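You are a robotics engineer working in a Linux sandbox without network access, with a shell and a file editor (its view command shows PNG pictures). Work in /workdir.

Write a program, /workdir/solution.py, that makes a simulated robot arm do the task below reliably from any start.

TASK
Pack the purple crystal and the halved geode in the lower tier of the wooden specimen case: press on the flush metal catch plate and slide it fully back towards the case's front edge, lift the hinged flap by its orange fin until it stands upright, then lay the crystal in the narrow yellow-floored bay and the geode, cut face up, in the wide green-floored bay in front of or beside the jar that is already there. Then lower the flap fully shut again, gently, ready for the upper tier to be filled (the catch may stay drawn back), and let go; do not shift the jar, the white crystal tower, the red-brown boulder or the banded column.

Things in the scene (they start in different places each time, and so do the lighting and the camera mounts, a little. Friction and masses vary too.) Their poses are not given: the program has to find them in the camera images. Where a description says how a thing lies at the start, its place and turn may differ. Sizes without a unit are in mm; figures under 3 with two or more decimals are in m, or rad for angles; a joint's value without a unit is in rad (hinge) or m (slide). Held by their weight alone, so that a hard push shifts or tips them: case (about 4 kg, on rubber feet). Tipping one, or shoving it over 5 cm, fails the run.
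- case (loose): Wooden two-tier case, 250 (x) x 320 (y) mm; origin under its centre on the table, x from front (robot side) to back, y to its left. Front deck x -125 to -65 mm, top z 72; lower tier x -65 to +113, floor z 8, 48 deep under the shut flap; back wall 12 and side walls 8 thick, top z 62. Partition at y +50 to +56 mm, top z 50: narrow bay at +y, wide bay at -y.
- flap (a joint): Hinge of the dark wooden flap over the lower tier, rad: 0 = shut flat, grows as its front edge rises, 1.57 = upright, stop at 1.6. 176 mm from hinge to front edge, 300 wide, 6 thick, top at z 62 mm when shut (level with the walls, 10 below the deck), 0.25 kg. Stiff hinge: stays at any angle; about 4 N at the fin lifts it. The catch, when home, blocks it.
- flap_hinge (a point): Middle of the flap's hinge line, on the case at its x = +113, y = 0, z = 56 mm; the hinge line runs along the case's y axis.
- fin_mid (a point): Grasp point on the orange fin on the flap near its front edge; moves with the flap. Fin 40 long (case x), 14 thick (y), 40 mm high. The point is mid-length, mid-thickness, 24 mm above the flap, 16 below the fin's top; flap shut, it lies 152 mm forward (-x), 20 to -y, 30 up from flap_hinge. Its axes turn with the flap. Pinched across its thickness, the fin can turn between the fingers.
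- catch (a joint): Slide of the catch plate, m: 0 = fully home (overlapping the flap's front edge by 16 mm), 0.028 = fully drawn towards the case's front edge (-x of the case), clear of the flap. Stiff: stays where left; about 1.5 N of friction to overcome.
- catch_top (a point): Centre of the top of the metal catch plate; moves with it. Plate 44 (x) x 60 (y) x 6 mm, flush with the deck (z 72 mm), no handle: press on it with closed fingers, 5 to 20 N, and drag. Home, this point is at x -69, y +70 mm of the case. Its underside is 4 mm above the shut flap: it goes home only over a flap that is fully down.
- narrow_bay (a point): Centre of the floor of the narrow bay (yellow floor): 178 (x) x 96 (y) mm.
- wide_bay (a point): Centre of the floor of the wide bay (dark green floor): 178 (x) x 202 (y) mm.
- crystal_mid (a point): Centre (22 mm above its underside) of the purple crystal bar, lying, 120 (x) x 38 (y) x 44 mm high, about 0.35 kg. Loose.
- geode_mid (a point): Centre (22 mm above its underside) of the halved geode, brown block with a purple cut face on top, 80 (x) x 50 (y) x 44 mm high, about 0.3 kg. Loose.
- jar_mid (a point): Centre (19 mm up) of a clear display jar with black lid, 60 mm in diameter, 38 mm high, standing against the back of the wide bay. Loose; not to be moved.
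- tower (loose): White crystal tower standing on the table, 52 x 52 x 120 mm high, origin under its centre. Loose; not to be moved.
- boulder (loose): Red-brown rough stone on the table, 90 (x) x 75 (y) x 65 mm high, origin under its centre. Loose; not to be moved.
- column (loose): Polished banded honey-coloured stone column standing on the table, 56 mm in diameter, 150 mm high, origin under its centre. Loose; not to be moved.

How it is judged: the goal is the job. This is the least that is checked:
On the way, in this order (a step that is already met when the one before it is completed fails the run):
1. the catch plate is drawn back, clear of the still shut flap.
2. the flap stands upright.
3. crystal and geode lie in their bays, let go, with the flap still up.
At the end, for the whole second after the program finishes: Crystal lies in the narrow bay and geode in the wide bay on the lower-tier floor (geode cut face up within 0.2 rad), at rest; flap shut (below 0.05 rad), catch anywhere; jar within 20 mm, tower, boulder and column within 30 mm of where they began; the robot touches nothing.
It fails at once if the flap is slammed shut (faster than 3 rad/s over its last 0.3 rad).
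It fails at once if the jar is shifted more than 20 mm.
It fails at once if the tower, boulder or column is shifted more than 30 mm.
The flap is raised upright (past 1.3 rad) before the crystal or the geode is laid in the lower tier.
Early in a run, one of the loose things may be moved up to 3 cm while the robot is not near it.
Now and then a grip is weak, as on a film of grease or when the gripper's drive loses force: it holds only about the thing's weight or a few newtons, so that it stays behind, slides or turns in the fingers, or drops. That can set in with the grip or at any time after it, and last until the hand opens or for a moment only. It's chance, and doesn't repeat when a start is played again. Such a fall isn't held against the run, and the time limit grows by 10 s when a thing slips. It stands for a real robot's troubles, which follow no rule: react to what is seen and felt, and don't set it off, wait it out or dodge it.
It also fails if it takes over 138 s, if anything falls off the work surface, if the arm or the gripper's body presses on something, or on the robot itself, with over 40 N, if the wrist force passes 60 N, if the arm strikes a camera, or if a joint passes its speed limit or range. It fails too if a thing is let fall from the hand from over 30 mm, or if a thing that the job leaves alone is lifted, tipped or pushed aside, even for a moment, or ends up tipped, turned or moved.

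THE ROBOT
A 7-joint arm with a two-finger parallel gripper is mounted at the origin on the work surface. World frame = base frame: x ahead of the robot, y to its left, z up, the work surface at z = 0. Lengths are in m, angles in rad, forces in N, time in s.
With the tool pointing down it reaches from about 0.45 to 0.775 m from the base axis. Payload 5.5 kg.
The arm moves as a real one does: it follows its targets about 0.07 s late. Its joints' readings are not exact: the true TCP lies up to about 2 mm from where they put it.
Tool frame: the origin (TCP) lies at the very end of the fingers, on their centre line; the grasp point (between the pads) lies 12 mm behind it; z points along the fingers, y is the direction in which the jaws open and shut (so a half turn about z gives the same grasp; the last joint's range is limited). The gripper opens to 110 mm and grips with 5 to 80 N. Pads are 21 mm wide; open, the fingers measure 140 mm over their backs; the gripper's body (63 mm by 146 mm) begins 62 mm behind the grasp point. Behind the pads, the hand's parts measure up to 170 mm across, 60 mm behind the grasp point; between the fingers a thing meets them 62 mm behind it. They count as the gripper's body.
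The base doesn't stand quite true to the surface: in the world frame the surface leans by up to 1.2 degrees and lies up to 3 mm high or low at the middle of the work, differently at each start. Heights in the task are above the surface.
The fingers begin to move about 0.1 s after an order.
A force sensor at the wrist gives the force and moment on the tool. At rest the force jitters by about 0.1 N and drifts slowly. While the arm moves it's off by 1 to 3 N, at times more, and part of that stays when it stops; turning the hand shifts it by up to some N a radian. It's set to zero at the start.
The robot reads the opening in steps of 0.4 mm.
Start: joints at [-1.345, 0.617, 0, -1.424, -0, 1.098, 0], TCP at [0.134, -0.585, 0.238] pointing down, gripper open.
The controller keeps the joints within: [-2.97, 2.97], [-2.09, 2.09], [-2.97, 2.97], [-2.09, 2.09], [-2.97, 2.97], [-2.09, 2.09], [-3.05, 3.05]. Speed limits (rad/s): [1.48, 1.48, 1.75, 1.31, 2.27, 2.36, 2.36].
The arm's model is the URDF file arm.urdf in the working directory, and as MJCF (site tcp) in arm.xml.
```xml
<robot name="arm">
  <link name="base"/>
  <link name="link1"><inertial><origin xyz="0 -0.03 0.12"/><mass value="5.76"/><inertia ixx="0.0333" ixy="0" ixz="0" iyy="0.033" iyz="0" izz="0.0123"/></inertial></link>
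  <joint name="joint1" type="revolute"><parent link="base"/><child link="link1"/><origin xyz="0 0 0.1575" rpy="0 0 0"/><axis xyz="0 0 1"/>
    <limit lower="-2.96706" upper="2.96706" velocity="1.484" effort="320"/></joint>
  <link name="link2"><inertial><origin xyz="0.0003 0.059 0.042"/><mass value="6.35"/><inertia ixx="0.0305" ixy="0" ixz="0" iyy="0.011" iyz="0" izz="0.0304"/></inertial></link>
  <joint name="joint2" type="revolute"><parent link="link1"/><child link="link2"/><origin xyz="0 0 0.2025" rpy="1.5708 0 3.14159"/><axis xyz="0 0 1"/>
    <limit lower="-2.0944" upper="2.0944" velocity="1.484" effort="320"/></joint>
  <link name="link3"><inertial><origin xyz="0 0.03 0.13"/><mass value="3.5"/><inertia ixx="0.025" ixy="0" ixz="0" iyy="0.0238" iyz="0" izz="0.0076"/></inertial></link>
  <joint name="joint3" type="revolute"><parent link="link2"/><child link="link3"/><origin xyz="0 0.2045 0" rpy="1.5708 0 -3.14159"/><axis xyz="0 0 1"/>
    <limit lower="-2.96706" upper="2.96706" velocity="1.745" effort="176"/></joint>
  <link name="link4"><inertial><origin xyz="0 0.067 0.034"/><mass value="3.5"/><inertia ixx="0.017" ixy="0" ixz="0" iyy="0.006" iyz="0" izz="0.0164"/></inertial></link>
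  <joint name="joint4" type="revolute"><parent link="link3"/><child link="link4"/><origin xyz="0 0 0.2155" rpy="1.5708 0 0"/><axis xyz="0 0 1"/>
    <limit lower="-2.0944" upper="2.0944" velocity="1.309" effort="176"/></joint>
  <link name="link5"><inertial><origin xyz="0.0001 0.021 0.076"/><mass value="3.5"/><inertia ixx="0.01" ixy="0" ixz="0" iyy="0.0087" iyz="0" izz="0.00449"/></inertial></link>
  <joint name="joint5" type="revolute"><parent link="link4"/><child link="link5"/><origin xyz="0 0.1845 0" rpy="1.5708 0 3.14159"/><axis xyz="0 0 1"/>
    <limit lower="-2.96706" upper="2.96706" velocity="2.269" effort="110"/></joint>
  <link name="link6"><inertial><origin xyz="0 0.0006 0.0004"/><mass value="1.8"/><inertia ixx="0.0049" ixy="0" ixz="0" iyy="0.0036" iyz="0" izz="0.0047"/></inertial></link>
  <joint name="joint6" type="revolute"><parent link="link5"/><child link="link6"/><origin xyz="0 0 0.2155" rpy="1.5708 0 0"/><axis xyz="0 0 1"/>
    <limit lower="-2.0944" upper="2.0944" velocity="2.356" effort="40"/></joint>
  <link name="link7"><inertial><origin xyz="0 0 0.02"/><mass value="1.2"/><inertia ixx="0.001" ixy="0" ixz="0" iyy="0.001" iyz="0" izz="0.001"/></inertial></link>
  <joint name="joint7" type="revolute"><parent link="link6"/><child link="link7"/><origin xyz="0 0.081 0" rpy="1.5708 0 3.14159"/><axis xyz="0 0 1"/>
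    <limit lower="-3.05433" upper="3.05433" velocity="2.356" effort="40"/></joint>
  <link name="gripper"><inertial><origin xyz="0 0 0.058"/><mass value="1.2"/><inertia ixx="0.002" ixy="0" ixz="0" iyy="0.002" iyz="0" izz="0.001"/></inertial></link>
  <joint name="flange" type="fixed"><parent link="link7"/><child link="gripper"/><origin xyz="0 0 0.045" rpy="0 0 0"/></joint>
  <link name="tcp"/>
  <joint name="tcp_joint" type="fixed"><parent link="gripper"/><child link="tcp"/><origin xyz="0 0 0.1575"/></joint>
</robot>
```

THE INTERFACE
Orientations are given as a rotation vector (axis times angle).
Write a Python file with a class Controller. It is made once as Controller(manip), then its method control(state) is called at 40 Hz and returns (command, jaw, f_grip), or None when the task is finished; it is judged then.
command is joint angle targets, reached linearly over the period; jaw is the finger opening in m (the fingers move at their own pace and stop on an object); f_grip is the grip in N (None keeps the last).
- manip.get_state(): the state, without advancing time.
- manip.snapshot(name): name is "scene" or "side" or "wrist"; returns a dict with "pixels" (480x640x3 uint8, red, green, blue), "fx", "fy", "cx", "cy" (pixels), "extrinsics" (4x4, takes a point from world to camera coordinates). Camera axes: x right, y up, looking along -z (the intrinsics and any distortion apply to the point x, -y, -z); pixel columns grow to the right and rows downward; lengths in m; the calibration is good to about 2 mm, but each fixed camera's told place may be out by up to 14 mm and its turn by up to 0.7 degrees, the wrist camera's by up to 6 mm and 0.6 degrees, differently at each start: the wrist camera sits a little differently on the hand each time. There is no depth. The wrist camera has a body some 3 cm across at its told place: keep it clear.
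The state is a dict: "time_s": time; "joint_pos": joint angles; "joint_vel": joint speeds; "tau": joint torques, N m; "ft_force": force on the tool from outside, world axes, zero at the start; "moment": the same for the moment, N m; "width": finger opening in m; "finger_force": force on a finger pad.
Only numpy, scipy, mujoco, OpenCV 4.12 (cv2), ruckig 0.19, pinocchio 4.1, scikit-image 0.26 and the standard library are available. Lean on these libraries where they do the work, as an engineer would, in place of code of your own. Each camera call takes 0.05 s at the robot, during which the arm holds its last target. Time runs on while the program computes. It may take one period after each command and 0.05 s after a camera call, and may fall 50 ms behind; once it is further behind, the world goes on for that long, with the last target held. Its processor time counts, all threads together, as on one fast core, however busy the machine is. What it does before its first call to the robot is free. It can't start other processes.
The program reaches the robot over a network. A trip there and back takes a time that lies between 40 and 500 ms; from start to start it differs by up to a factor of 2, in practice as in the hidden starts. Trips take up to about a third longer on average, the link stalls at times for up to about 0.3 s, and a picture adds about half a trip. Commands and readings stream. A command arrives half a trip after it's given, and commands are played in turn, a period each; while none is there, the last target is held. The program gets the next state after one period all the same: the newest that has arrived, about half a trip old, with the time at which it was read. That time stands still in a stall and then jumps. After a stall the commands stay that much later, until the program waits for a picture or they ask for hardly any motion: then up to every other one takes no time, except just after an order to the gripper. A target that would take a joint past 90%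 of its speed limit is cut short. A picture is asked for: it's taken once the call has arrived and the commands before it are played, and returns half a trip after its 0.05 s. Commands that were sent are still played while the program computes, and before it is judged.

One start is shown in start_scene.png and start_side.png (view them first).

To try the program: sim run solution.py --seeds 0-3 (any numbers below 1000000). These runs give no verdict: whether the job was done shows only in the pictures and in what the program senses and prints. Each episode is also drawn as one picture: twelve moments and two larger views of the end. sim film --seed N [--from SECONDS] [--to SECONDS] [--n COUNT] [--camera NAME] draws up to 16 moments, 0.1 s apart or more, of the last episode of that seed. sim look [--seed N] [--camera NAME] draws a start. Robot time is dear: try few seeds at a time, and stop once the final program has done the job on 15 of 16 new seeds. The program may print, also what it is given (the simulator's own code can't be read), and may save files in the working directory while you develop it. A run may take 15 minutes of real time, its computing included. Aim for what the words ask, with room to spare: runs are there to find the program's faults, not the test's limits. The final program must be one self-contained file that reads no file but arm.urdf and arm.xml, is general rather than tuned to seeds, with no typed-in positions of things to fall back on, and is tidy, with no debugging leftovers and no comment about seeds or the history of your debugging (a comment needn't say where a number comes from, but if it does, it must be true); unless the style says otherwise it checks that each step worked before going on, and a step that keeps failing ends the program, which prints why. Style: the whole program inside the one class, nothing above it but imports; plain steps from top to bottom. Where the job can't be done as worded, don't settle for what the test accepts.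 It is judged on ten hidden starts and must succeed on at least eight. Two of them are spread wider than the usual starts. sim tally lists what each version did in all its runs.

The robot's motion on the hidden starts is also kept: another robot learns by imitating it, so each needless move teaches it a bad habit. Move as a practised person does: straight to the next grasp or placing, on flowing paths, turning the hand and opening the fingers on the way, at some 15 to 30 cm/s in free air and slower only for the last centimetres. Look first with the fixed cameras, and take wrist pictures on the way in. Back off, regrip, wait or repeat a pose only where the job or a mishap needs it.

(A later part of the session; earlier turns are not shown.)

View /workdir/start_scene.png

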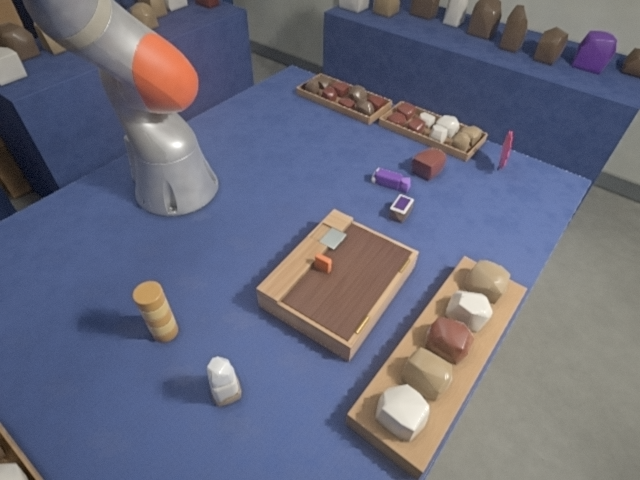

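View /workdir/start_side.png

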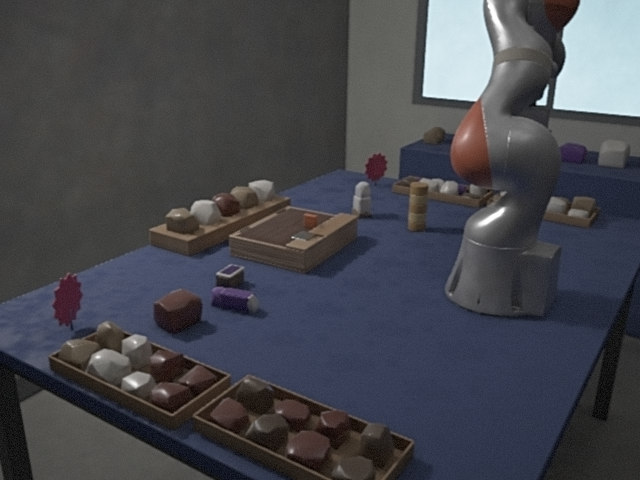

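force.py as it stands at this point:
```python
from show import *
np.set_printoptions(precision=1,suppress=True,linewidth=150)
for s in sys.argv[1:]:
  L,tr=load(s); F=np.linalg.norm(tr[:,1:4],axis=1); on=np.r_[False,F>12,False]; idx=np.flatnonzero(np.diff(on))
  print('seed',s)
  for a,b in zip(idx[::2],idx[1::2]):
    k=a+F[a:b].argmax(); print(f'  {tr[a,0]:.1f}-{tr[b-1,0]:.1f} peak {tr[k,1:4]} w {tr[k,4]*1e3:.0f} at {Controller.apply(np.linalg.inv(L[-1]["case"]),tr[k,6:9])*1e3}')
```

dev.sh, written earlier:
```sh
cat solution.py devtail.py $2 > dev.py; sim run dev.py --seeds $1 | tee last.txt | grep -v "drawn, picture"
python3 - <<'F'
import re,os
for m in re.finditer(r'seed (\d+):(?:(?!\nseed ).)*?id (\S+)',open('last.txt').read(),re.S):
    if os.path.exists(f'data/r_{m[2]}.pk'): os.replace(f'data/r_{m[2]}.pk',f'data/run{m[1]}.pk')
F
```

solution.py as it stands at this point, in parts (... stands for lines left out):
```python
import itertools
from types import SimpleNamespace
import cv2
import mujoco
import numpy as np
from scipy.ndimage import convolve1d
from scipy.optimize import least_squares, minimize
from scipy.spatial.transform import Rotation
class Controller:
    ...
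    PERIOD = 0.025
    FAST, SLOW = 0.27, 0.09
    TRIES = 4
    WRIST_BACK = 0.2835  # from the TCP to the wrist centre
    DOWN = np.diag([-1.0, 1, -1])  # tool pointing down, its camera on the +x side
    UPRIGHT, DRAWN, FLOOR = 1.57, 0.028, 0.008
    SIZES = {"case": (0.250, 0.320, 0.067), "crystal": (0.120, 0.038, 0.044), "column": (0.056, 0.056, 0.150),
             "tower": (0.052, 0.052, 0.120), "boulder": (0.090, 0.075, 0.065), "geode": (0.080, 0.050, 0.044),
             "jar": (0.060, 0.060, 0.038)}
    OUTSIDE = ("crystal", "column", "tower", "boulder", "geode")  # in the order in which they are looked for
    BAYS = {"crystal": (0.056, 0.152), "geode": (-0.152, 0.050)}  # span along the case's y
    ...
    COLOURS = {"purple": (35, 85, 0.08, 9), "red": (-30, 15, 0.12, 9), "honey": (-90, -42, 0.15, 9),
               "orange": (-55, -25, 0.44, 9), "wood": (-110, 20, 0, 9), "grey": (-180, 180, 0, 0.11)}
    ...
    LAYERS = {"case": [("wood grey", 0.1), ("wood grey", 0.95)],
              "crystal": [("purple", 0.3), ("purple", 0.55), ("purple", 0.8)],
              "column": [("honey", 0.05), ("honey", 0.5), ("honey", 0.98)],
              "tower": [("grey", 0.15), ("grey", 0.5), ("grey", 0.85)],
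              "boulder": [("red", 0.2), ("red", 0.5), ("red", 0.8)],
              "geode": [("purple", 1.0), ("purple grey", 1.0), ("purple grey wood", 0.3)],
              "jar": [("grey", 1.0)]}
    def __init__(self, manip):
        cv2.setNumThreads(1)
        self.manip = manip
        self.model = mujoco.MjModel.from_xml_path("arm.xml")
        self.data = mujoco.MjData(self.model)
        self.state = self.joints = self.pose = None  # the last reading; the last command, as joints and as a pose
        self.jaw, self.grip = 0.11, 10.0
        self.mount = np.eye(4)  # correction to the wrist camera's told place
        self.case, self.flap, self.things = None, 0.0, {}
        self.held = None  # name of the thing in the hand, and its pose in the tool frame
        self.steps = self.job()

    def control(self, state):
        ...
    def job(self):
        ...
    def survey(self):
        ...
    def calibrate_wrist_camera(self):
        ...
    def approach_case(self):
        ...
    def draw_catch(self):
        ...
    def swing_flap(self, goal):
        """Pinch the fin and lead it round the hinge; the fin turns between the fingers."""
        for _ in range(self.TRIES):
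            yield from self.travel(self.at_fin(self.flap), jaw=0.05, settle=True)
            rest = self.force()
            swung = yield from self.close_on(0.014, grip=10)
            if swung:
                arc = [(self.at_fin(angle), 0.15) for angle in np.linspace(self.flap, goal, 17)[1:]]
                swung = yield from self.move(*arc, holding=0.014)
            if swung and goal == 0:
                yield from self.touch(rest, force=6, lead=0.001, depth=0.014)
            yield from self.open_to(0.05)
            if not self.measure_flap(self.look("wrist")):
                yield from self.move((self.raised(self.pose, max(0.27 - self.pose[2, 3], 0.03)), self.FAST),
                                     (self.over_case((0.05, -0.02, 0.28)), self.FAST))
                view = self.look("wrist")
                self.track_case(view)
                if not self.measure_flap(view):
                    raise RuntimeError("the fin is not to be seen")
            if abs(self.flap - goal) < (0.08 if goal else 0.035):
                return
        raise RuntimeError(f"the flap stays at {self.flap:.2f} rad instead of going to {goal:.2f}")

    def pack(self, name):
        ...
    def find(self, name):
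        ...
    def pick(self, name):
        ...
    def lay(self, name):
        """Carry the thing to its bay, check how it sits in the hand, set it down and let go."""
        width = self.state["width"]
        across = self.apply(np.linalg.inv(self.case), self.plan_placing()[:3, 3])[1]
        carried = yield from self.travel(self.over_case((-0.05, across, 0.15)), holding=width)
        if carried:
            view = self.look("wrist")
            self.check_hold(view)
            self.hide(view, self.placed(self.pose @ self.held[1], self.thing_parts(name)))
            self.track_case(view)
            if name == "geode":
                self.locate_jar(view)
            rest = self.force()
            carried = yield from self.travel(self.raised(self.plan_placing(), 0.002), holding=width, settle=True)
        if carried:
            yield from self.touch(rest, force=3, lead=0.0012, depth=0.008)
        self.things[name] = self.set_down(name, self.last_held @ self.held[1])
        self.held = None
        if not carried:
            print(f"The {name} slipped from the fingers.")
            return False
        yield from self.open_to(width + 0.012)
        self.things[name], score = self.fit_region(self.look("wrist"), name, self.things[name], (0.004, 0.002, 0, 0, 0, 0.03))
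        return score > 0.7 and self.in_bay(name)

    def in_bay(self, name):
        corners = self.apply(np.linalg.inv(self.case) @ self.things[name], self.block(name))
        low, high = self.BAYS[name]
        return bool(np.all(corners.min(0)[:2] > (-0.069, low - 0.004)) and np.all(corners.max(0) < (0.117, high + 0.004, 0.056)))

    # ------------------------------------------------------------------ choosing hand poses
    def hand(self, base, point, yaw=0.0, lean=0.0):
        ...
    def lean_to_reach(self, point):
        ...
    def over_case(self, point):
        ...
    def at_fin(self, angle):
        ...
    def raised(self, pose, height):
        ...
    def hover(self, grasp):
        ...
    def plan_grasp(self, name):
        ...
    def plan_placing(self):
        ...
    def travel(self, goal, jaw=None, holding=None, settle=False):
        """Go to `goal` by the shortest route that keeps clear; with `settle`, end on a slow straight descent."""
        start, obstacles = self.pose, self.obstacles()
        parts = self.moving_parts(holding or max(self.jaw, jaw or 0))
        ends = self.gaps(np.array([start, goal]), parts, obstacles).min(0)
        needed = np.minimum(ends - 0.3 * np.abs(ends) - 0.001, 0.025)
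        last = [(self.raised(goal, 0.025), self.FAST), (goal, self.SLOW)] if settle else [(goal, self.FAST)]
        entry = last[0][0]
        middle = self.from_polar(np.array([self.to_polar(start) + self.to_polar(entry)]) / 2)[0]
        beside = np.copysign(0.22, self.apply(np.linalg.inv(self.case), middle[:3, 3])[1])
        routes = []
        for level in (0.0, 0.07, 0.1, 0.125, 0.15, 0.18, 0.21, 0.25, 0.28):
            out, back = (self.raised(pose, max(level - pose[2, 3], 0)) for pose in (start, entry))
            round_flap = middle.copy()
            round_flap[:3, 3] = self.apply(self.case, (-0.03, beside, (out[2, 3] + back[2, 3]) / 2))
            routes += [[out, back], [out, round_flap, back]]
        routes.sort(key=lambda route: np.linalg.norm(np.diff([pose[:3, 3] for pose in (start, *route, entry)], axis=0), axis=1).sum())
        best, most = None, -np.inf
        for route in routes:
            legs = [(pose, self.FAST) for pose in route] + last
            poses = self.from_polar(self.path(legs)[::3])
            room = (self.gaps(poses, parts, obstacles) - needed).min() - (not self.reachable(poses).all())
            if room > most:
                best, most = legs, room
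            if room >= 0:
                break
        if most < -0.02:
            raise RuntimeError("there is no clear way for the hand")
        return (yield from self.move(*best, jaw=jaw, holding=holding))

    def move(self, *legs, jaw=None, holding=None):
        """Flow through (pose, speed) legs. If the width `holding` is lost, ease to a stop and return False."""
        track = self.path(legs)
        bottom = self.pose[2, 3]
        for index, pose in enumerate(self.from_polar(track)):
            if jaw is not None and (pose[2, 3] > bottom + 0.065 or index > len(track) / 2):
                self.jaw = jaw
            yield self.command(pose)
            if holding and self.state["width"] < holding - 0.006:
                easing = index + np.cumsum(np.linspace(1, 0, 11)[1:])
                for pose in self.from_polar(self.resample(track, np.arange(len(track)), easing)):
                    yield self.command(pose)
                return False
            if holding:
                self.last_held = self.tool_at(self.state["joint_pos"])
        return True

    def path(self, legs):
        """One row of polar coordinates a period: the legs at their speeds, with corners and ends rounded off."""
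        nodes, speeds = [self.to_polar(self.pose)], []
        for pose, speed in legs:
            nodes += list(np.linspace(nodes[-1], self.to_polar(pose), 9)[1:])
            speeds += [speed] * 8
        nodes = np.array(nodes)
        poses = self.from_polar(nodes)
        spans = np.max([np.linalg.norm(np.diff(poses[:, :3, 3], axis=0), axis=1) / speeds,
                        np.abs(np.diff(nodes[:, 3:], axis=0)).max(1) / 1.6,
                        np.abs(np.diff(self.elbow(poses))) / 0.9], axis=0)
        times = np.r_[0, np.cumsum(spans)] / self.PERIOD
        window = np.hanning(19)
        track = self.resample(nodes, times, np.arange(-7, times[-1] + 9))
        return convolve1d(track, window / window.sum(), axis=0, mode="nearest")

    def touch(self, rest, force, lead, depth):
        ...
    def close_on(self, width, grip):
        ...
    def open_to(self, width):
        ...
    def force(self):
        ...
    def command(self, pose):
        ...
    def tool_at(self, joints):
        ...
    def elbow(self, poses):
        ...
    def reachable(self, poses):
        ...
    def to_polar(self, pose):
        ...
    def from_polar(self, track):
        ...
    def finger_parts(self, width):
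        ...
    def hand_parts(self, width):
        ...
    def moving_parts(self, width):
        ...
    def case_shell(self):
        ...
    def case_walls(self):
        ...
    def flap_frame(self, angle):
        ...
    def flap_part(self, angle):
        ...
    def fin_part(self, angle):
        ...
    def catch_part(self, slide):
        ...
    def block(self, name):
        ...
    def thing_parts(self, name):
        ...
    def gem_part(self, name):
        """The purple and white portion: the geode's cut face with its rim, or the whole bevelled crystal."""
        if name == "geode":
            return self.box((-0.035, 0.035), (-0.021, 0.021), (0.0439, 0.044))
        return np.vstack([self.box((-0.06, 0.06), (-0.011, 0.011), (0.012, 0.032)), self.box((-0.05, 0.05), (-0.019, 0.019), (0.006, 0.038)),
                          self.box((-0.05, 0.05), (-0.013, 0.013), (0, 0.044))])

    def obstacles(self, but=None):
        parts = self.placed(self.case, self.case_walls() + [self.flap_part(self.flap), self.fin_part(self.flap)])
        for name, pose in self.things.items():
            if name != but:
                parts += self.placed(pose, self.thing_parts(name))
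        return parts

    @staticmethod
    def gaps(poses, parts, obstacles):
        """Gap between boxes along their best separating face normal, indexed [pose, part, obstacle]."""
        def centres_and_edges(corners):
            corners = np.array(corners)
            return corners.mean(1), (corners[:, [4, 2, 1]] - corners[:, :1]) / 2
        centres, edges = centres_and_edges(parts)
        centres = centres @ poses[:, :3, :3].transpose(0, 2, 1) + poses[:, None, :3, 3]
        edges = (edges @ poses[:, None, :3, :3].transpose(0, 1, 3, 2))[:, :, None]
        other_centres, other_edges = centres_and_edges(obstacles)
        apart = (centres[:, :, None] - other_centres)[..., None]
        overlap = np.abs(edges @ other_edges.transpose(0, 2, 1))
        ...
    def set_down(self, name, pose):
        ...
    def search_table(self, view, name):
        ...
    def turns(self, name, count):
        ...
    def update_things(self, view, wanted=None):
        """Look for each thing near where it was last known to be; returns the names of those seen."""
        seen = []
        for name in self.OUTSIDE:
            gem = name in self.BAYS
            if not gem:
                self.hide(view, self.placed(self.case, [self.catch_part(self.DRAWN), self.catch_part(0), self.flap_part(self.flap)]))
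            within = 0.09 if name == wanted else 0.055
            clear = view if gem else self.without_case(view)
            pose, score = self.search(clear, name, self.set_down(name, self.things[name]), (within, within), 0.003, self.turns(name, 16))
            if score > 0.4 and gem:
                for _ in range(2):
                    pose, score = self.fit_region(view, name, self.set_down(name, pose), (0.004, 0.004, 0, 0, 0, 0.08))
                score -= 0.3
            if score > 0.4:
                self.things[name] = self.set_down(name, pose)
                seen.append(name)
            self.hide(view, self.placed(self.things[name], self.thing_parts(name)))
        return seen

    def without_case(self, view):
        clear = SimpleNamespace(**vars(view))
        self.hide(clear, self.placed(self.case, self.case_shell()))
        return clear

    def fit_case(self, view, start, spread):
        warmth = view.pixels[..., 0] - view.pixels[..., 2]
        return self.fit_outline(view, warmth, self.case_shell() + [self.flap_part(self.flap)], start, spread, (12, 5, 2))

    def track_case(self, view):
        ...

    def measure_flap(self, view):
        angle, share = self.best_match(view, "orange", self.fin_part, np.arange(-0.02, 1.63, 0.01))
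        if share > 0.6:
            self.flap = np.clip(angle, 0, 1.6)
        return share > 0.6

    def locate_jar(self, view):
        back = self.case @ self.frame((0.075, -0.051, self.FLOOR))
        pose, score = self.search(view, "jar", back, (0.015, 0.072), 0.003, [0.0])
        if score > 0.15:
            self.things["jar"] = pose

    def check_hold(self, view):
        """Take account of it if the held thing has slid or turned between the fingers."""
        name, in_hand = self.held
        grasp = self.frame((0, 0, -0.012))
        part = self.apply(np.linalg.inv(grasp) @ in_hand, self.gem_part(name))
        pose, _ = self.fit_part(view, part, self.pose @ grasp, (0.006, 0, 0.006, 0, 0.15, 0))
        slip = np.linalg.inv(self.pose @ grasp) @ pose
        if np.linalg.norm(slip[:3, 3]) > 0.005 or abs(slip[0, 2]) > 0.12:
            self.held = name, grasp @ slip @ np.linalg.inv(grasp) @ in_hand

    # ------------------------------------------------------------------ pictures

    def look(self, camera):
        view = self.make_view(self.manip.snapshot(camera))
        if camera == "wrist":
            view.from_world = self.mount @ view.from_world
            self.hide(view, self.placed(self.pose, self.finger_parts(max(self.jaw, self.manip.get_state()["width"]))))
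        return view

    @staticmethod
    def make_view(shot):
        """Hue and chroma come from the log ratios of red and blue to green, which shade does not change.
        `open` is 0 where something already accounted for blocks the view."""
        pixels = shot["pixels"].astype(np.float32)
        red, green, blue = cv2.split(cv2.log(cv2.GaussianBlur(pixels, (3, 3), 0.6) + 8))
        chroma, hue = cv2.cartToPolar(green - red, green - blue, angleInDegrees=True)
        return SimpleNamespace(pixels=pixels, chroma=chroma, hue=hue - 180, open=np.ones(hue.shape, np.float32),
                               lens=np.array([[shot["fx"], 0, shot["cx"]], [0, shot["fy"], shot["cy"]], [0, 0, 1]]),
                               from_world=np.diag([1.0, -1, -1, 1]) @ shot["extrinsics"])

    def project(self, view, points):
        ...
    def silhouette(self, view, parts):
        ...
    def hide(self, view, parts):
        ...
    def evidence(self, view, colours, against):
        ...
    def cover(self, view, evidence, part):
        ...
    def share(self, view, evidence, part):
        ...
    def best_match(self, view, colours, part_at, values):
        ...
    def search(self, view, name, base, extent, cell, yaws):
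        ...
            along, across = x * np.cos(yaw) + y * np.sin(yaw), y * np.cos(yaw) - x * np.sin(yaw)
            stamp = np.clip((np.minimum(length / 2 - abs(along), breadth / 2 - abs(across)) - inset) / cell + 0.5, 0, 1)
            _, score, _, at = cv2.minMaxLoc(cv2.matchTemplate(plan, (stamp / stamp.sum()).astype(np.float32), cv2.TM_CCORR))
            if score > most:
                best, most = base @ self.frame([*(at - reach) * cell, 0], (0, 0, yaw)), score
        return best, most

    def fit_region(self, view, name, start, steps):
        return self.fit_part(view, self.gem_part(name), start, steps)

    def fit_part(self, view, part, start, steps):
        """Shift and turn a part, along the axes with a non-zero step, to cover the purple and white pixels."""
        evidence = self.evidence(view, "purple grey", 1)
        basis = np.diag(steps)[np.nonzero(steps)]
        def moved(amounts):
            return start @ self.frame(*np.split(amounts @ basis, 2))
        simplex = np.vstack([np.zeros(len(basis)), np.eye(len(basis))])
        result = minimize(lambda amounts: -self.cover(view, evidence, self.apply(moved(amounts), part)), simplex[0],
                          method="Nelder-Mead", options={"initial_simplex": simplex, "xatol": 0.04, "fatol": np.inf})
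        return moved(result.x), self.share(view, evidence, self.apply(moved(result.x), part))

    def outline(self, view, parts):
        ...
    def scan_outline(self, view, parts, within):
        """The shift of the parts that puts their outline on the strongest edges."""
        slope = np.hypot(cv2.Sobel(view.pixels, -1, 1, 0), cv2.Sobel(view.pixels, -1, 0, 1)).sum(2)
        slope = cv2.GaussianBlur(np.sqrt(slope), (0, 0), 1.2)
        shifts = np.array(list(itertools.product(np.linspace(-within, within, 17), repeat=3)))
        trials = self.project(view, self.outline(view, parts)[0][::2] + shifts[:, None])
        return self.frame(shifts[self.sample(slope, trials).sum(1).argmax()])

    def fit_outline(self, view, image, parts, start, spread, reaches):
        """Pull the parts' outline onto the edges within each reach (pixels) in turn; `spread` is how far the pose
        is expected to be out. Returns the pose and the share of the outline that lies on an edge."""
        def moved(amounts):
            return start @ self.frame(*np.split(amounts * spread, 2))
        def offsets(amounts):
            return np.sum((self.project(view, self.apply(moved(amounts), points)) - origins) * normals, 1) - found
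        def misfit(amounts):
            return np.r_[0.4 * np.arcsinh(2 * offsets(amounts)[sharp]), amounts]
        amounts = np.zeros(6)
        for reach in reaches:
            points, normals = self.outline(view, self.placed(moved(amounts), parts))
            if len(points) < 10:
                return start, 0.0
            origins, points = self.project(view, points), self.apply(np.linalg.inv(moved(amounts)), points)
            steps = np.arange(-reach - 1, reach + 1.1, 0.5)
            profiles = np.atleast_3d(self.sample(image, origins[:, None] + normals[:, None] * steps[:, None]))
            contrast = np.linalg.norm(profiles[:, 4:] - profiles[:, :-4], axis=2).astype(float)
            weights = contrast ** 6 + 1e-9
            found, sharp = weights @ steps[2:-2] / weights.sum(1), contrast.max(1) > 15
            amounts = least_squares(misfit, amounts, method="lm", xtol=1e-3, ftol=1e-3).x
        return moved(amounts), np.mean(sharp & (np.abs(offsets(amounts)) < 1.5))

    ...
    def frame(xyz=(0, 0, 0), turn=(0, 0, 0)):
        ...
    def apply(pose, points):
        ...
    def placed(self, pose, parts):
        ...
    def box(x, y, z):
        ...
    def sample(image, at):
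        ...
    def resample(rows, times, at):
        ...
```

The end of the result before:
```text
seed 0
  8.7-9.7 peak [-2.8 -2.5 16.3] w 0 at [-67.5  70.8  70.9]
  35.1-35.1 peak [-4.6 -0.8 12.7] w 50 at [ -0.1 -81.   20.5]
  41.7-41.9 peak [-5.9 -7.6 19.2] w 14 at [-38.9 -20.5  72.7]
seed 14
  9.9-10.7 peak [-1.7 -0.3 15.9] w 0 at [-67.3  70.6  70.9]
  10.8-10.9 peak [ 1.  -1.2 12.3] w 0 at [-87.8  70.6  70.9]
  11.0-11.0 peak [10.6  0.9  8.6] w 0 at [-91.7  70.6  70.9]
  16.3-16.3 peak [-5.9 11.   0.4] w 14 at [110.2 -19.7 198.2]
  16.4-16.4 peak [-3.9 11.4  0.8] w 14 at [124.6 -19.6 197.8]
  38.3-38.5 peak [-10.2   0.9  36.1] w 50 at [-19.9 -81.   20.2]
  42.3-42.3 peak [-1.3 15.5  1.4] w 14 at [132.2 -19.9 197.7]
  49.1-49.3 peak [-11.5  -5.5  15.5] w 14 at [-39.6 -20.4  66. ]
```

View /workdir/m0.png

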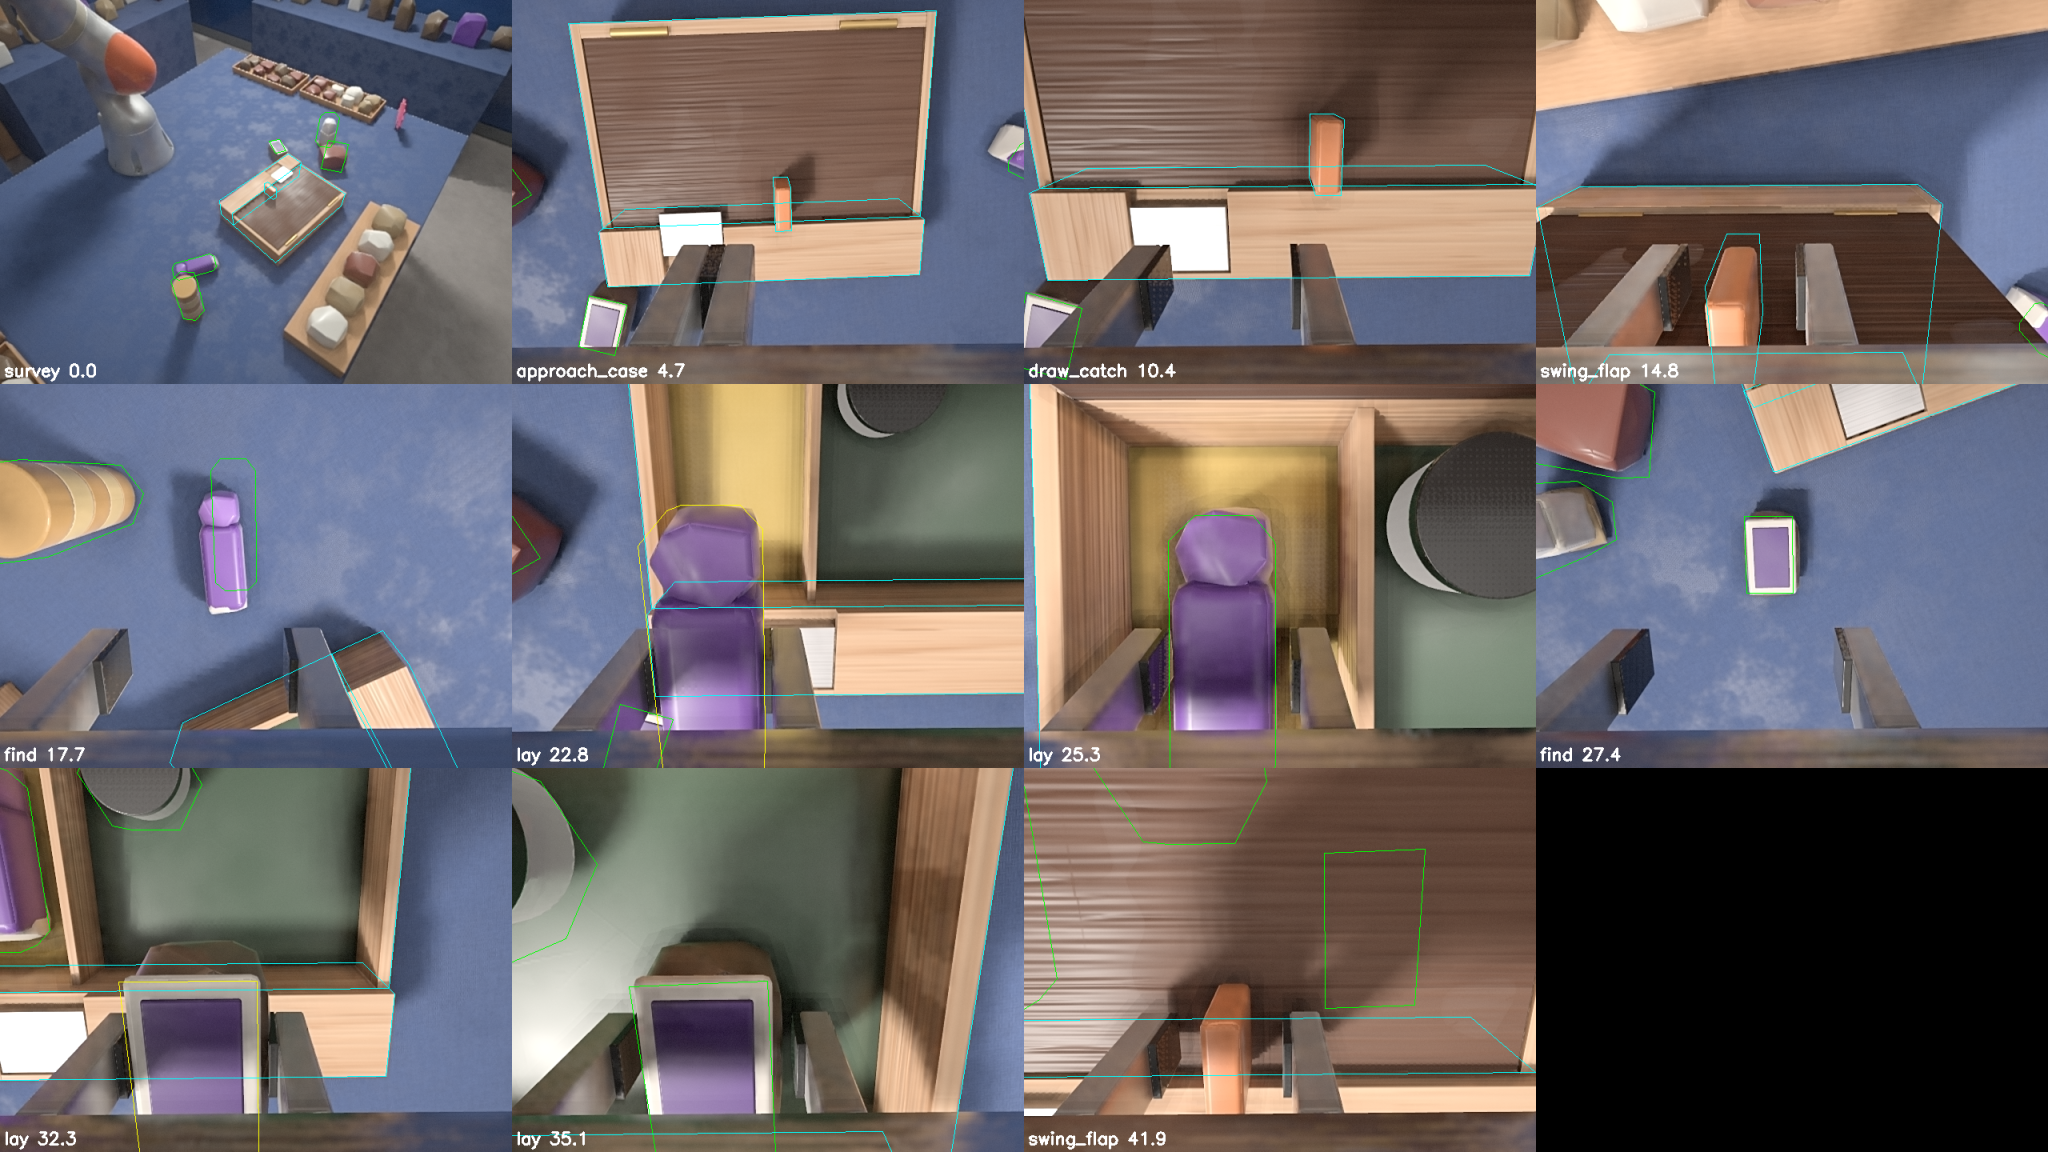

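```bash
cd /workdir; cat > ed.py <<'E'
def edit(pairs,f='solution.py'):
    s=open(f).read()
    for a,b in pairs:
        if isinstance(a,tuple):
            i=s.index(a[0]); j=s.index(a[1],i); s=s[:i]+b+s[j:]
        else:
            assert s.count(a)==1,(s.count(a),a); s=s.replace(a,b)
    open(f,'w').write(s)
E
cat > e1.py <<'E'
from ed import edit
edit([
("        self.steps = self.job()","        self.last_held = None  # the hand's pose at the last reading that showed the grip intact\n        self.steps = self.job()"),
("close_on(0.014, grip=10)","close_on(0.014, grip=18)"),
("""                arc = [(self.at_fin(angle), 0.15) for angle in np.linspace(self.flap, goal, 17)[1:]]
""","""                beyond = goal + (0.025 if goal else -0.012)  # the fin creeps a little as it turns in the pinch
                arc = [(self.at_fin(angle), 0.16) for angle in np.linspace(self.flap, beyond, 17)[1:]]
"""),
("force=6, lead=0.001,","force=6, lead=0.0008,"),
("self.raised(self.plan_placing(), 0.002)","self.raised(self.plan_placing(), 0.0015)"),
(("            yield from self.touch(rest, force=3, lead=0.0012","    def in_bay"),'''            yield from self.touch(rest, force=2.5, lead=0.0007, depth=0.006)
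        self.things[name] = self.set_down(name, self.last_held @ self.held[1])
        self.held = None
        if not carried:
            print(f"The {name} slipped from the fingers.")
            return False
        yield from self.open_to(width + 0.012)
        view = self.look("wrist")
        purple = self.apply(self.things[name], self.purple_part(name))
        return self.share(view, self.evidence(view, "purple", 1), purple) > 0.6 and self.in_bay(name)

'''),
(("        start, obstacles = self.pose, self.obstacles()","        last = [(self.raised(goal"),'''        start, obstacles = self.pose, self.obstacles()
        before, after = self.moving_parts(holding or self.jaw), self.moving_parts(holding or jaw or self.jaw)
        ends = [(pose, self.gaps(pose[None], parts, obstacles)) for pose, parts in ((start, before), (goal, after))]
'''),
("for level in (0.0, 0.07,","for level in (0.07,"),
('''            poses = self.from_polar(self.path(legs)[::3])
            room = (self.gaps(poses, parts, obstacles) - needed).min() - (not self.reachable(poses).all())
''','''            track = self.path(legs)[::3]
            poses, free = self.from_polar(track), self.jaws_free_from(track)
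            gaps = np.vstack([self.gaps(poses[:free], before, obstacles), self.gaps(poses[free:], after, obstacles)])
            needed = 0.025
            for end, gap in ends:  # close to either end there is no more room than at that end
                away = np.linalg.norm(poses[:, :2, 3] - end[:2, 3], axis=1)[:, None, None]
                needed = np.minimum(needed, gap - 0.3 * np.abs(gap) - 0.002 + 0.3 * away)
            room = (gaps - needed).min() - (not self.reachable(poses).all())
'''),
('''        bottom = self.pose[2, 3]
''','''        free = self.jaws_free_from(track)
'''),
("if jaw is not None and (pose[2, 3] > bottom + 0.065 or index > len(track) / 2):","if jaw is not None and index == free:"),
('''    def path(self, legs):''','''    @staticmethod
    def jaws_free_from(track):
        """The row at which the fingers change their opening: once they have risen clear, or halfway."""
        return min([*np.flatnonzero(track[:, 2] > track[0, 2] + 0.065), len(track) // 2])

    def path(self, legs):'''),
('''    def obstacles(self''','''    def purple_part(self, name):
        """The same without the geode's white rim or the crystal's white foot, which is at its -x end."""
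        limit = (0.0285, 0.016, 1) if name == "geode" else (0.06, 1, 1)
        return np.clip(self.gem_part(name), (-min(limit[0], 0.048), -limit[1], 0), limit)

    def obstacles(self'''),
("within = 0.09 if name == wanted else 0.055","within = 0.09 if name == wanted else 0.07"),
('''                for _ in range(2):
                    pose, score = self.fit_region(view, name, self.set_down(name, pose), (0.004, 0.004, 0, 0, 0, 0.08))
                score -= 0.3
            if score > 0.4:
                self.things[name] = self.set_down(name, pose)
''','''                pose = self.fit_gem(view, name, pose)
            if score > 0.4:
                self.things[name] = self.set_down(name, pose)
'''),
('''    def without_case(''','''    def fit_gem(self, view, name, pose):
        evidence = self.evidence(view, "purple grey", 1)
        for _ in range(2):
            pose = self.fit_part(view, evidence, self.gem_part(name), self.set_down(name, pose), (0.004, 0.004, 0, 0, 0, 0.08))
        purple = self.evidence(view, "purple", 1)
        return max(pose, pose @ self.frame(turn=(0, 0, np.pi)),
                   key=lambda way_round: self.cover(view, purple, self.apply(way_round, self.purple_part(name))))

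    def without_case('''),
(('''    def check_hold''','''    # ------------------------------------------------------------------ pictures'''),'''    def check_hold(self, view):
        """Allow for it if the held thing has slid in the fingers. A tilt is left for the floor to level."""
        name, in_hand = self.held
        evidence, middle = self.evidence(view, "purple", 1), self.pose @ in_hand @ self.frame((0, 0, 0.022))
        upright = self.hand(middle, (0, 0, 0), yaw=0) if False else None
        start = self.pose.copy()
        start[:3, 3] = middle[:3, 3]
        part = self.apply(np.linalg.inv(start) @ self.pose @ in_hand, self.purple_part(name))
        found = self.fit_part(view, evidence, part, start, (0.006, 0, 0.006, 0, 0.1, 0))
        before, after = (self.cover(view, evidence, self.apply(pose, part)) for pose in (start, found))
        if after - before > 0.12 * self.cover(view, view.open, self.apply(start, part)):
            self.held = name, self.frame((np.linalg.inv(start) @ found)[:3, 3]) @ in_hand

'''.replace("        upright = self.hand(middle, (0, 0, 0), yaw=0) if False else None\n","")),
(('''    def fit_region''','''        basis = np.diag'''),'''    def fit_part(self, view, evidence, part, start, steps):
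        """Shift and turn a part, along the axes with a non-zero step, to cover the most evidence."""
'''),
("        return moved(result.x), self.share(view, evidence, self.apply(moved(result.x), part))","        return moved(result.x)"),
("start, spread, (12, 5, 2))","start, spread, (12, 5, 2), bloom=0.4)"),
("start, spread, reaches):","start, spread, reaches, bloom=0.0):"),
("found, sharp = weights @ steps[2:-2] / weights.sum(1),","found, sharp = weights @ steps[2:-2] / weights.sum(1) - bloom,"),
("""is expected to be out. Returns the pose and the share of the outline that lies on an edge.""","""is expected to be out, `bloom` by how many pixels the parts look too large. Returns the pose and the share
        of the outline that lies on an edge."""),
("share > 0.6:\n            self.flap = np.clip(angle, 0, 1.6)\n        return share > 0.6","share > 0.45:\n            self.flap = np.clip(angle, 0, 1.6)\n        return share > 0.45"),
])
edit([(("    def fit_part(s","    def locate_jar"),'''    def fit_part(s,v,ev,part,st,steps):
        p=super().fit_part(v,ev,part,st,steps)
        if steps[2]:
            l=np.linalg.inv(st)@p; c=lambda e,P:s.cover(v,e,s.apply(P,part)); s.P('hold',l[:3,3]*1e3,np.degrees(Rotation.from_matrix(l[:3,:3]).as_rotvec()),f'gain {(c(ev,p)-c(ev,st))/max(c(v.open,st),1):.3f} share {s.share(v,ev,s.apply(st,part)):.2f}')
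        return p
    def share(s,v,e,p):
        r=super().share(v,e,p)
        if _in.currentframe().f_back.f_code.co_name=='lay': s.P(f'laid {r:.2f}')
        return r
''')],'devtail.py')
E
python3 e1.py && bash dev.sh 1-4 && python3 force.py 1 2 3 4
```

```text
seed 1: ran (61.01 s, 0.86 s of it while the program computed)
  peaks (forces smoothed over 0.04 s; joint_speed as a share of its limit): {'wrist_N': 26.92, 'joint_speed': 0.67}
  printed:
    id 0.43923
      4.45 case [ 0.1  2.2 -1.5] y0.7 q1.00 world [539.8 -17.8  -1.5] [-0.1  1.1  7.6]
      4.45 seen crystal[-1.7 -6.3] boulder[-6.7  8.5]
      8.21 touch True sunk 1.6 F[-1.3  0.   9.2] dt 1.6
      9.97 case [ 0.1 -0.2  0. ] y-0.0 q1.00 
      9.97 match grey 0.028 0.99
     12.45 close True 14.0 ff18.0 F[-0.6 14.   1.3]
     14.62 match orange 1.510 0.56
     17.69 seen crystal[ -9.2 -22.3]
     17.69 grasp crystal [-0.  0. 22.] y180.0 open 0.064 gap 15 yaw 0.39 now 0.35
     20.55 close True 37.9 ff18.0 F[ 0.8  1.  -1. ]
     21.60 LOST [-127.5  218.    36.3] y-140.3
    The crystal slipped from the fingers.
     22.42 seen crystal[ 0.6 -0.5]
     22.42 grasp crystal [-0.  0. 22.] y180.0 open 0.064 gap 15 yaw 0.39 now 0.39
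     25.34 close True 37.9 ff18.0 F[0.1 0.8 0.4]
     26.66 hold [6.  0.  4.1] [ 0.   8.2 -0. ] gain 0.094 share 0.83
     26.66 case [-0.5  0.   0. ] y-0.1 q1.00 
     30.12 touch True sunk 2.1 F[-1.2 -0.4  6.9] dt 1.5
     30.32 laid 0.75
     33.14 seen crystal[-14.1   2.1] tower[-6.1  3. ] geode[-5.4  6.1]
     33.14 grasp geode [ 0.  0. 12.] y-180.0 open 0.076 gap 41 yaw -0.01 now -0.07
     36.00 close True 49.8 ff18.0 F[-0.7  1.7  0.3]
     37.09 LOST [-28.3 421.3  43.7] y-147.0
    The geode slipped from the fingers.
     37.73 seen tower[ 0. -3.] geode[ 1.1 -0.9]
     37.73 grasp geode [ 0.  0. 12.] y-180.0 open 0.076 gap 42 yaw -0.01 now -0.00
     40.64 close True 49.8 ff18.0 F[0.  1.1 0.1]
     43.59 hold [ 2.1  0.  -1.1] [-0.  2.  0.] gain 0.041 share 0.95
     43.59 case [0.9 0.3 0. ] y0.1 q1.00 
     43.59 jar [ 63. -63.   8.] y0.0
     47.38 touch True sunk 3.0 F[-0.4 -0.2  3.6] dt 1.9
     47.61 laid 0.97
     51.57 close True 14.0 ff18.0 F[-0.1  4.4  1. ]
     57.72 touch True sunk 6.2 F[-6.4  0.4  6.1] dt 4.2
     57.89 match orange -0.020 0.74
    Done: crystal and geode packed, flap shut.
seed 2: ran (52.35 s, 0.63 s of it while the program computed)
  peaks (forces smoothed over 0.04 s; joint_speed as a share of its limit): {'wrist_N': 29.19, 'joint_speed': 0.68}
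  printed:
    id 0.43032
      3.98 case [  2.4 -13.1  -3. ] y-0.3 q1.00 world [540.8 -83.3  -3. ] [ 0.6  0.1 -7.2]
      3.98 seen column[ 3.  -2.9] boulder[  0.2 -14.9]
      7.27 touch True sunk 1.5 F[-0.7 -0.1  3.3] dt 1.2
      9.07 case [ 0.2 -0.3 -0. ] y0.0 q1.00 
      9.07 match grey 0.028 0.98
     11.38 close True 14.0 ff18.0 F[0.4 2.3 0.4]
     13.53 match orange 1.520 0.71
     17.28 seen crystal[  8.9 -22.2] geode[15.5  9.7]
     17.28 grasp crystal [ 0.  0. 12.] y-0.0 open 0.064 gap 40 yaw 0.56 now 0.65
     20.21 close True 37.9 ff18.0 F[-0.5  0.5  0.1]
     22.27 hold [ 5.7  0.  -8.4] [-0.  14.4  0. ] gain 0.069 share 0.86
     22.27 case [-0.4 -0.1  0. ] y-0.0 q1.00 
     25.96 touch True sunk 3.2 F[-0.2 -0.3  2.5] dt 1.8
     26.18 laid 0.82
     29.18 seen tower[ 12. -24.] geode[-0.6 -0.5]
     29.18 grasp geode [ 0. -0. 12.] y-0.0 open 0.076 gap 52 yaw 0.69 now 0.69
     32.08 close True 49.8 ff18.0 F[-0.4  2.7 -1. ]
     34.83 hold [ 1.5 -0.  -1.3] [0.  2.3 0. ] gain 0.027 share 0.96
     34.83 case [0.9 0.4 0. ] y0.0 q1.00 
     34.83 jar [ 66. -18.   8.] y-0.0
     38.91 touch True sunk 3.6 F[-1.7  0.2  7.5] dt 2.2
     39.14 laid 0.98
     42.88 close True 14.0 ff18.0 F[-0.  -0.4  0.4]
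     49.21 touch True sunk 7.4 F[-8.1 -1.3  8.1] dt 4.4
     49.38 match orange -0.020 0.80
    Done: crystal and geode packed, flap shut.
seed 3: ran (49.58 s, 0.7 s of it while the program computed)
  peaks (forces smoothed over 0.04 s; joint_speed as a share of its limit): {'wrist_N': 27.28, 'joint_speed': 0.69}
  printed:
    id 0.42559
      4.27 case [ 2.9  6.8 -2.8] y1.1 q1.00 world [542.9 -43.2  -2.8] [ 0.4 -1.1  1.1]
      4.27 seen tower[-5.9  6.1] geode[-3.8  7.2]
      8.00 touch True sunk 1.8 F[-0.5 -0.1  2.6] dt 1.5
      9.80 case [-0.3 -1.2 -0. ] y0.1 q1.00 
      9.80 match grey 0.028 0.98
     12.28 close True 14.0 ff18.0 F[-0.2  4.6  0.1]
     14.46 match orange 1.530 0.85
     17.61 seen crystal[-13.4  -9.2] boulder[8.4 1.3]
     17.61 grasp crystal [ 0.  0. 12.] y-180.0 open 0.064 gap 51 yaw 1.44 now 1.38
     20.44 close True 37.9 ff17.9 F[-0.  -0.1  0.1]
     22.18 hold [3.5 0.  8.4] [-0.  -0.2  0. ] gain 0.060 share 0.86
     22.18 case [-0.5 -0.1  0. ] y-0.1 q1.00 
     25.30 touch True sunk 1.7 F[-0.7  0.4  4.4] dt 1.3
     25.53 laid 0.83
     28.45 seen geode[ 2.2 -2.8]
     28.45 grasp geode [ 0.  0. 12.] y180.0 open 0.076 gap 14 yaw 0.75 now 0.76
     31.43 close True 49.8 ff18.2 F[ 3.5 -6.6 -0.4]
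     33.15 hold [ 1.  -0.   1.8] [-0.  -0.3 -0. ] gain 0.024 share 0.98
     33.15 case [1.2 0.4 0. ] y0.1 q1.00 
     33.15 jar [ 60. -57.   8.] y-0.0
     36.68 touch True sunk 2.4 F[-0.9  0.2  3.8] dt 1.7
     36.89 laid 0.98
     40.80 close True 14.0 ff18.0 F[ 0.3 -7.8  1.2]
     46.36 touch True sunk 5.0 F[-4.7 -8.2  5.9] dt 3.6
     46.59 match orange -0.020 0.85
    Done: crystal and geode packed, flap shut.
seed 4: ran (52.6 s, 1.57 s of it while the program computed)
  peaks (forces smoothed over 0.04 s; joint_speed as a share of its limit): {'wrist_N': 31.34, 'joint_speed': 0.69}
  printed:
    id 0.41558
      4.16 case [18.4 -3.2  2.1] y-0.5 q1.00 world [537.9 -35.4   2.1] [-0.4  0.5 -7.3]
      4.16 seen boulder[ 4.2 -0.6]
      7.63 touch True sunk 1.2 F[-0.7  0.1  3.9] dt 1.2
      9.43 case [-0.7 -0.1  0.1] y0.0 q1.00 
      9.43 match grey 0.028 0.99
     11.82 close True 14.0 ff18.0 F[0.7 3.  0.1]
     14.02 match orange 1.490 0.56
     16.11 close True 14.0 ff18.0 F[-0.8 -3.6  0.1]
     16.88 match orange -0.020 0.00
     18.62 case [ 5.  -0.3 -0. ] y0.1 q0.51 
     18.62 case [-7.6 -0.3 -0. ] y0.1 q0.44 
     18.62 case [ 4.7 -0.3 -0. ] y0.1 q0.50 
     18.62 case [ 5.  -0.3 -0. ] y0.1 q0.52 
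     18.62 case [15.1 -0.3 -0. ] y0.1 q0.73 
     18.62 case [-7.7 -0.3 -0. ] y0.1 q0.44 
     18.62 case [-7.6 -0.3 -0. ] y0.1 q0.45 
     18.62 case [15.1 -0.3 -0. ] y0.1 q0.73 
     18.62 case [15.1 -0.3 -0. ] y0.1 q0.73 
     18.62 case [-21.2  -0.4  -0. ] y0.1 q0.37 
     18.62 case [  6.8 -20.5   0. ] y0.1 q0.05 
     18.62 case [ 3.7 22.1  0. ] y0.0 q0.08 
     18.62 case [22.9 -0.3 -0. ] y0.2 q0.59 
     18.62 case [-21.3  -0.4  -0. ] y0.1 q0.36 
     18.62 case [-27.   -0.4  -0. ] y0.1 q0.36 
     18.62 case [ -7. -20.   0.] y0.2 q0.03 
     18.62 case [ 15.1 -22.   -0. ] y0.1 q0.29 
     18.62 case [-7.6 23.5 -0. ] y-0.6 q0.05 
     18.62 case [15.1 22.   0. ] y0.1 q0.29 
     18.62 case [22.9 -0.3 -0. ] y0.2 q0.59 
     18.62 case [22.9 -0.3 -0. ] y0.2 q0.59 
     18.62 case [-20.2 -24.2   0. ] y-0.1 q0.01 
     18.62 case [-19.1  21.9  -0. ] y0.1 q0.02 
     18.62 case [ 21.2 -18.3  -0. ] y-0.5 q0.14 
     18.62 case [15.1 22.  -0. ] y0.1 q0.29 
     18.62 case [-29.6  -0.4  -0. ] y0.2 q0.36 
     18.62 case [ -4.1 -30.   -0. ] y-0.1 q0.02 
     18.62 case [ 4.5 28.7  0. ] y0.4 q0.07 
     18.62 case [31.  -0.3 -0. ] y0.0 q0.47 
     18.62 case [-29.6  -0.4  -0. ] y0.2 q0.36 
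     18.62 case [-29.8  -0.4  -0. ] y0.2 q0.35 
     18.62 case [ -6.3 -30.    0. ] y0.3 q0.03 
     18.62 case [-7.  23.4  0. ] y-0.4 q0.04 
     18.62 case [ 15.1 -28.7  -0. ] y0.1 q0.29 
     18.62 case [15.1 31.6  0. ] y0.1 q0.27 
     18.62 case [31.  -0.3 -0. ] y0.0 q0.47 
     18.62 case [31.  -0.3 -0. ] y0.1 q0.47 
     18.62 case [-37.3 -16.1  -0. ] y-0.2 q0.05 
     18.62 case [-23.5 -30.    0. ] y-0.1 q0.01 
     18.62 case [-21.2  22.8   0. ] y-0.2 q0.02 
     18.62 case [ 31. -20.  -0.] y0.1 q0.06 
     18.62 case [-28.9  21.9  -0. ] y0.1 q0.02 
     18.62 case [ 20.8 -30.    0. ] y-0.7 q0.14 
     18.62 case [15.1 22.1  0. ] y0.0 q0.29 
     18.62 case [31.  22.1 -0. ] y0.0 q0.07 
     18.62 case [-26.5 -30.   -0. ] y0.1 q0.01 
     18.62 case [-29.6  29.7   0. ] y0.0 q0.01 
     18.62 case [ 31. -30.   0.] y0.1 q0.05 
     18.62 case [31.  22.1 -0. ] y0.0 q0.07 
     18.62 match orange 1.560 0.71
     22.47 seen crystal[ 5.  -5.2] geode[12.9 -8.2]
     22.47 grasp crystal [ 0. -0. 12.] y-180.0 open 0.064 gap 23 yaw 0.36 now 0.55
     25.23 close True 37.9 ff18.0 F[0.8 0.3 0.5]
     27.16 hold [6.5 0.  0.8] [-0.   6.7  0. ] gain 0.112 share 0.82
     27.16 case [-0.  -0.3 -0. ] y-0.0 q0.95 
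     30.74 touch True sunk 3.4 F[ 0.1 -0.1  2.6] dt 1.8
     30.97 laid 0.77
     33.24 seen column[ 24. -15.] geode[ 0.8 -0.5]
     33.24 grasp geode [ 0. -0. 12.] y180.0 open 0.076 gap 83 yaw 0.47 now 0.47
     36.05 close True 49.8 ff18.0 F[ 2.9 -1.  -0.8]
     38.07 hold [ 1.9 -0.  -0.6] [-0.   0.6 -0. ] gain 0.064 share 0.93
     38.07 case [-0.5  0.2  0. ] y0.1 q0.94 
     38.07 jar [ 60. -69.   8.] y0.0
     41.67 touch True sunk 2.9 F[ 0.5 -0.1  2.7] dt 1.7
     41.88 laid 0.95
     45.75 close True 14.0 ff18.0 F[1.  1.6 0. ]
     49.46 touch True sunk 3.0 F[-5.4  3.1  6.6] dt 1.8
     49.69 match orange -0.020 0.63
    Done: crystal and geode packed, flap shut.
4 run
seed 1
  8.6-9.7 peak [-1.   1.1 20.6] w 0 at [-67.2  70.   71.8]
  12.4-12.4 peak [-0.6 14.   1.3] w 14 at [-39.4 -20.2  74. ]
seed 2
  7.6-8.2 peak [-1.5 -0.4 16.7] w 0 at [-67.5  70.   71.8]
  8.3-8.3 peak [ 1.2 -2.2 11.9] w 0 at [-89.2  70.   71.8]
  8.3-8.4 peak [ 9.4 -1.6  8. ] w 0 at [-92.1  70.   71.8]
  26.2-26.2 peak [-4.9 -0.9 14.4] w 38 at [  7.  103.6  18.8]
  39.0-39.1 peak [-5.1  1.  17.3] w 50 at [ -4.  -81.   18.4]
  49.2-49.4 peak [-9.7 -0.5 13.3] w 14 at [-39.8 -20.1  65.4]
seed 3
  8.3-9.5 peak [-2.3 -0.4 20.9] w 0 at [-67.   70.9  71.6]
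  25.4-25.5 peak [-5.4 -0.2 20.1] w 38 at [  7.  103.6  20.2]
  34.7-34.7 peak [  3.2   3.9 -13. ] w 50 at [-29.8 -27.8 107.3]
  36.8-36.9 peak [-7.1  0.8 27. ] w 50 at [-23.9 -21.   19.5]
seed 4
  7.7-9.1 peak [ 2.  -4.4 19.7] w 0 at [-102.8   70.7   72.1]
  37.7-37.7 peak [ 1.7 10.9 -5.2] w 50 at [-20.9 145.9 121.4]
  46.5-47.6 peak [ 0.3  2.3 19.6] w 14 at [ 67.4 -19.9 192. ]
  49.5-49.7 peak [-7.7  3.7 12.9] w 14 at [-39.8 -19.8  69.8]
```

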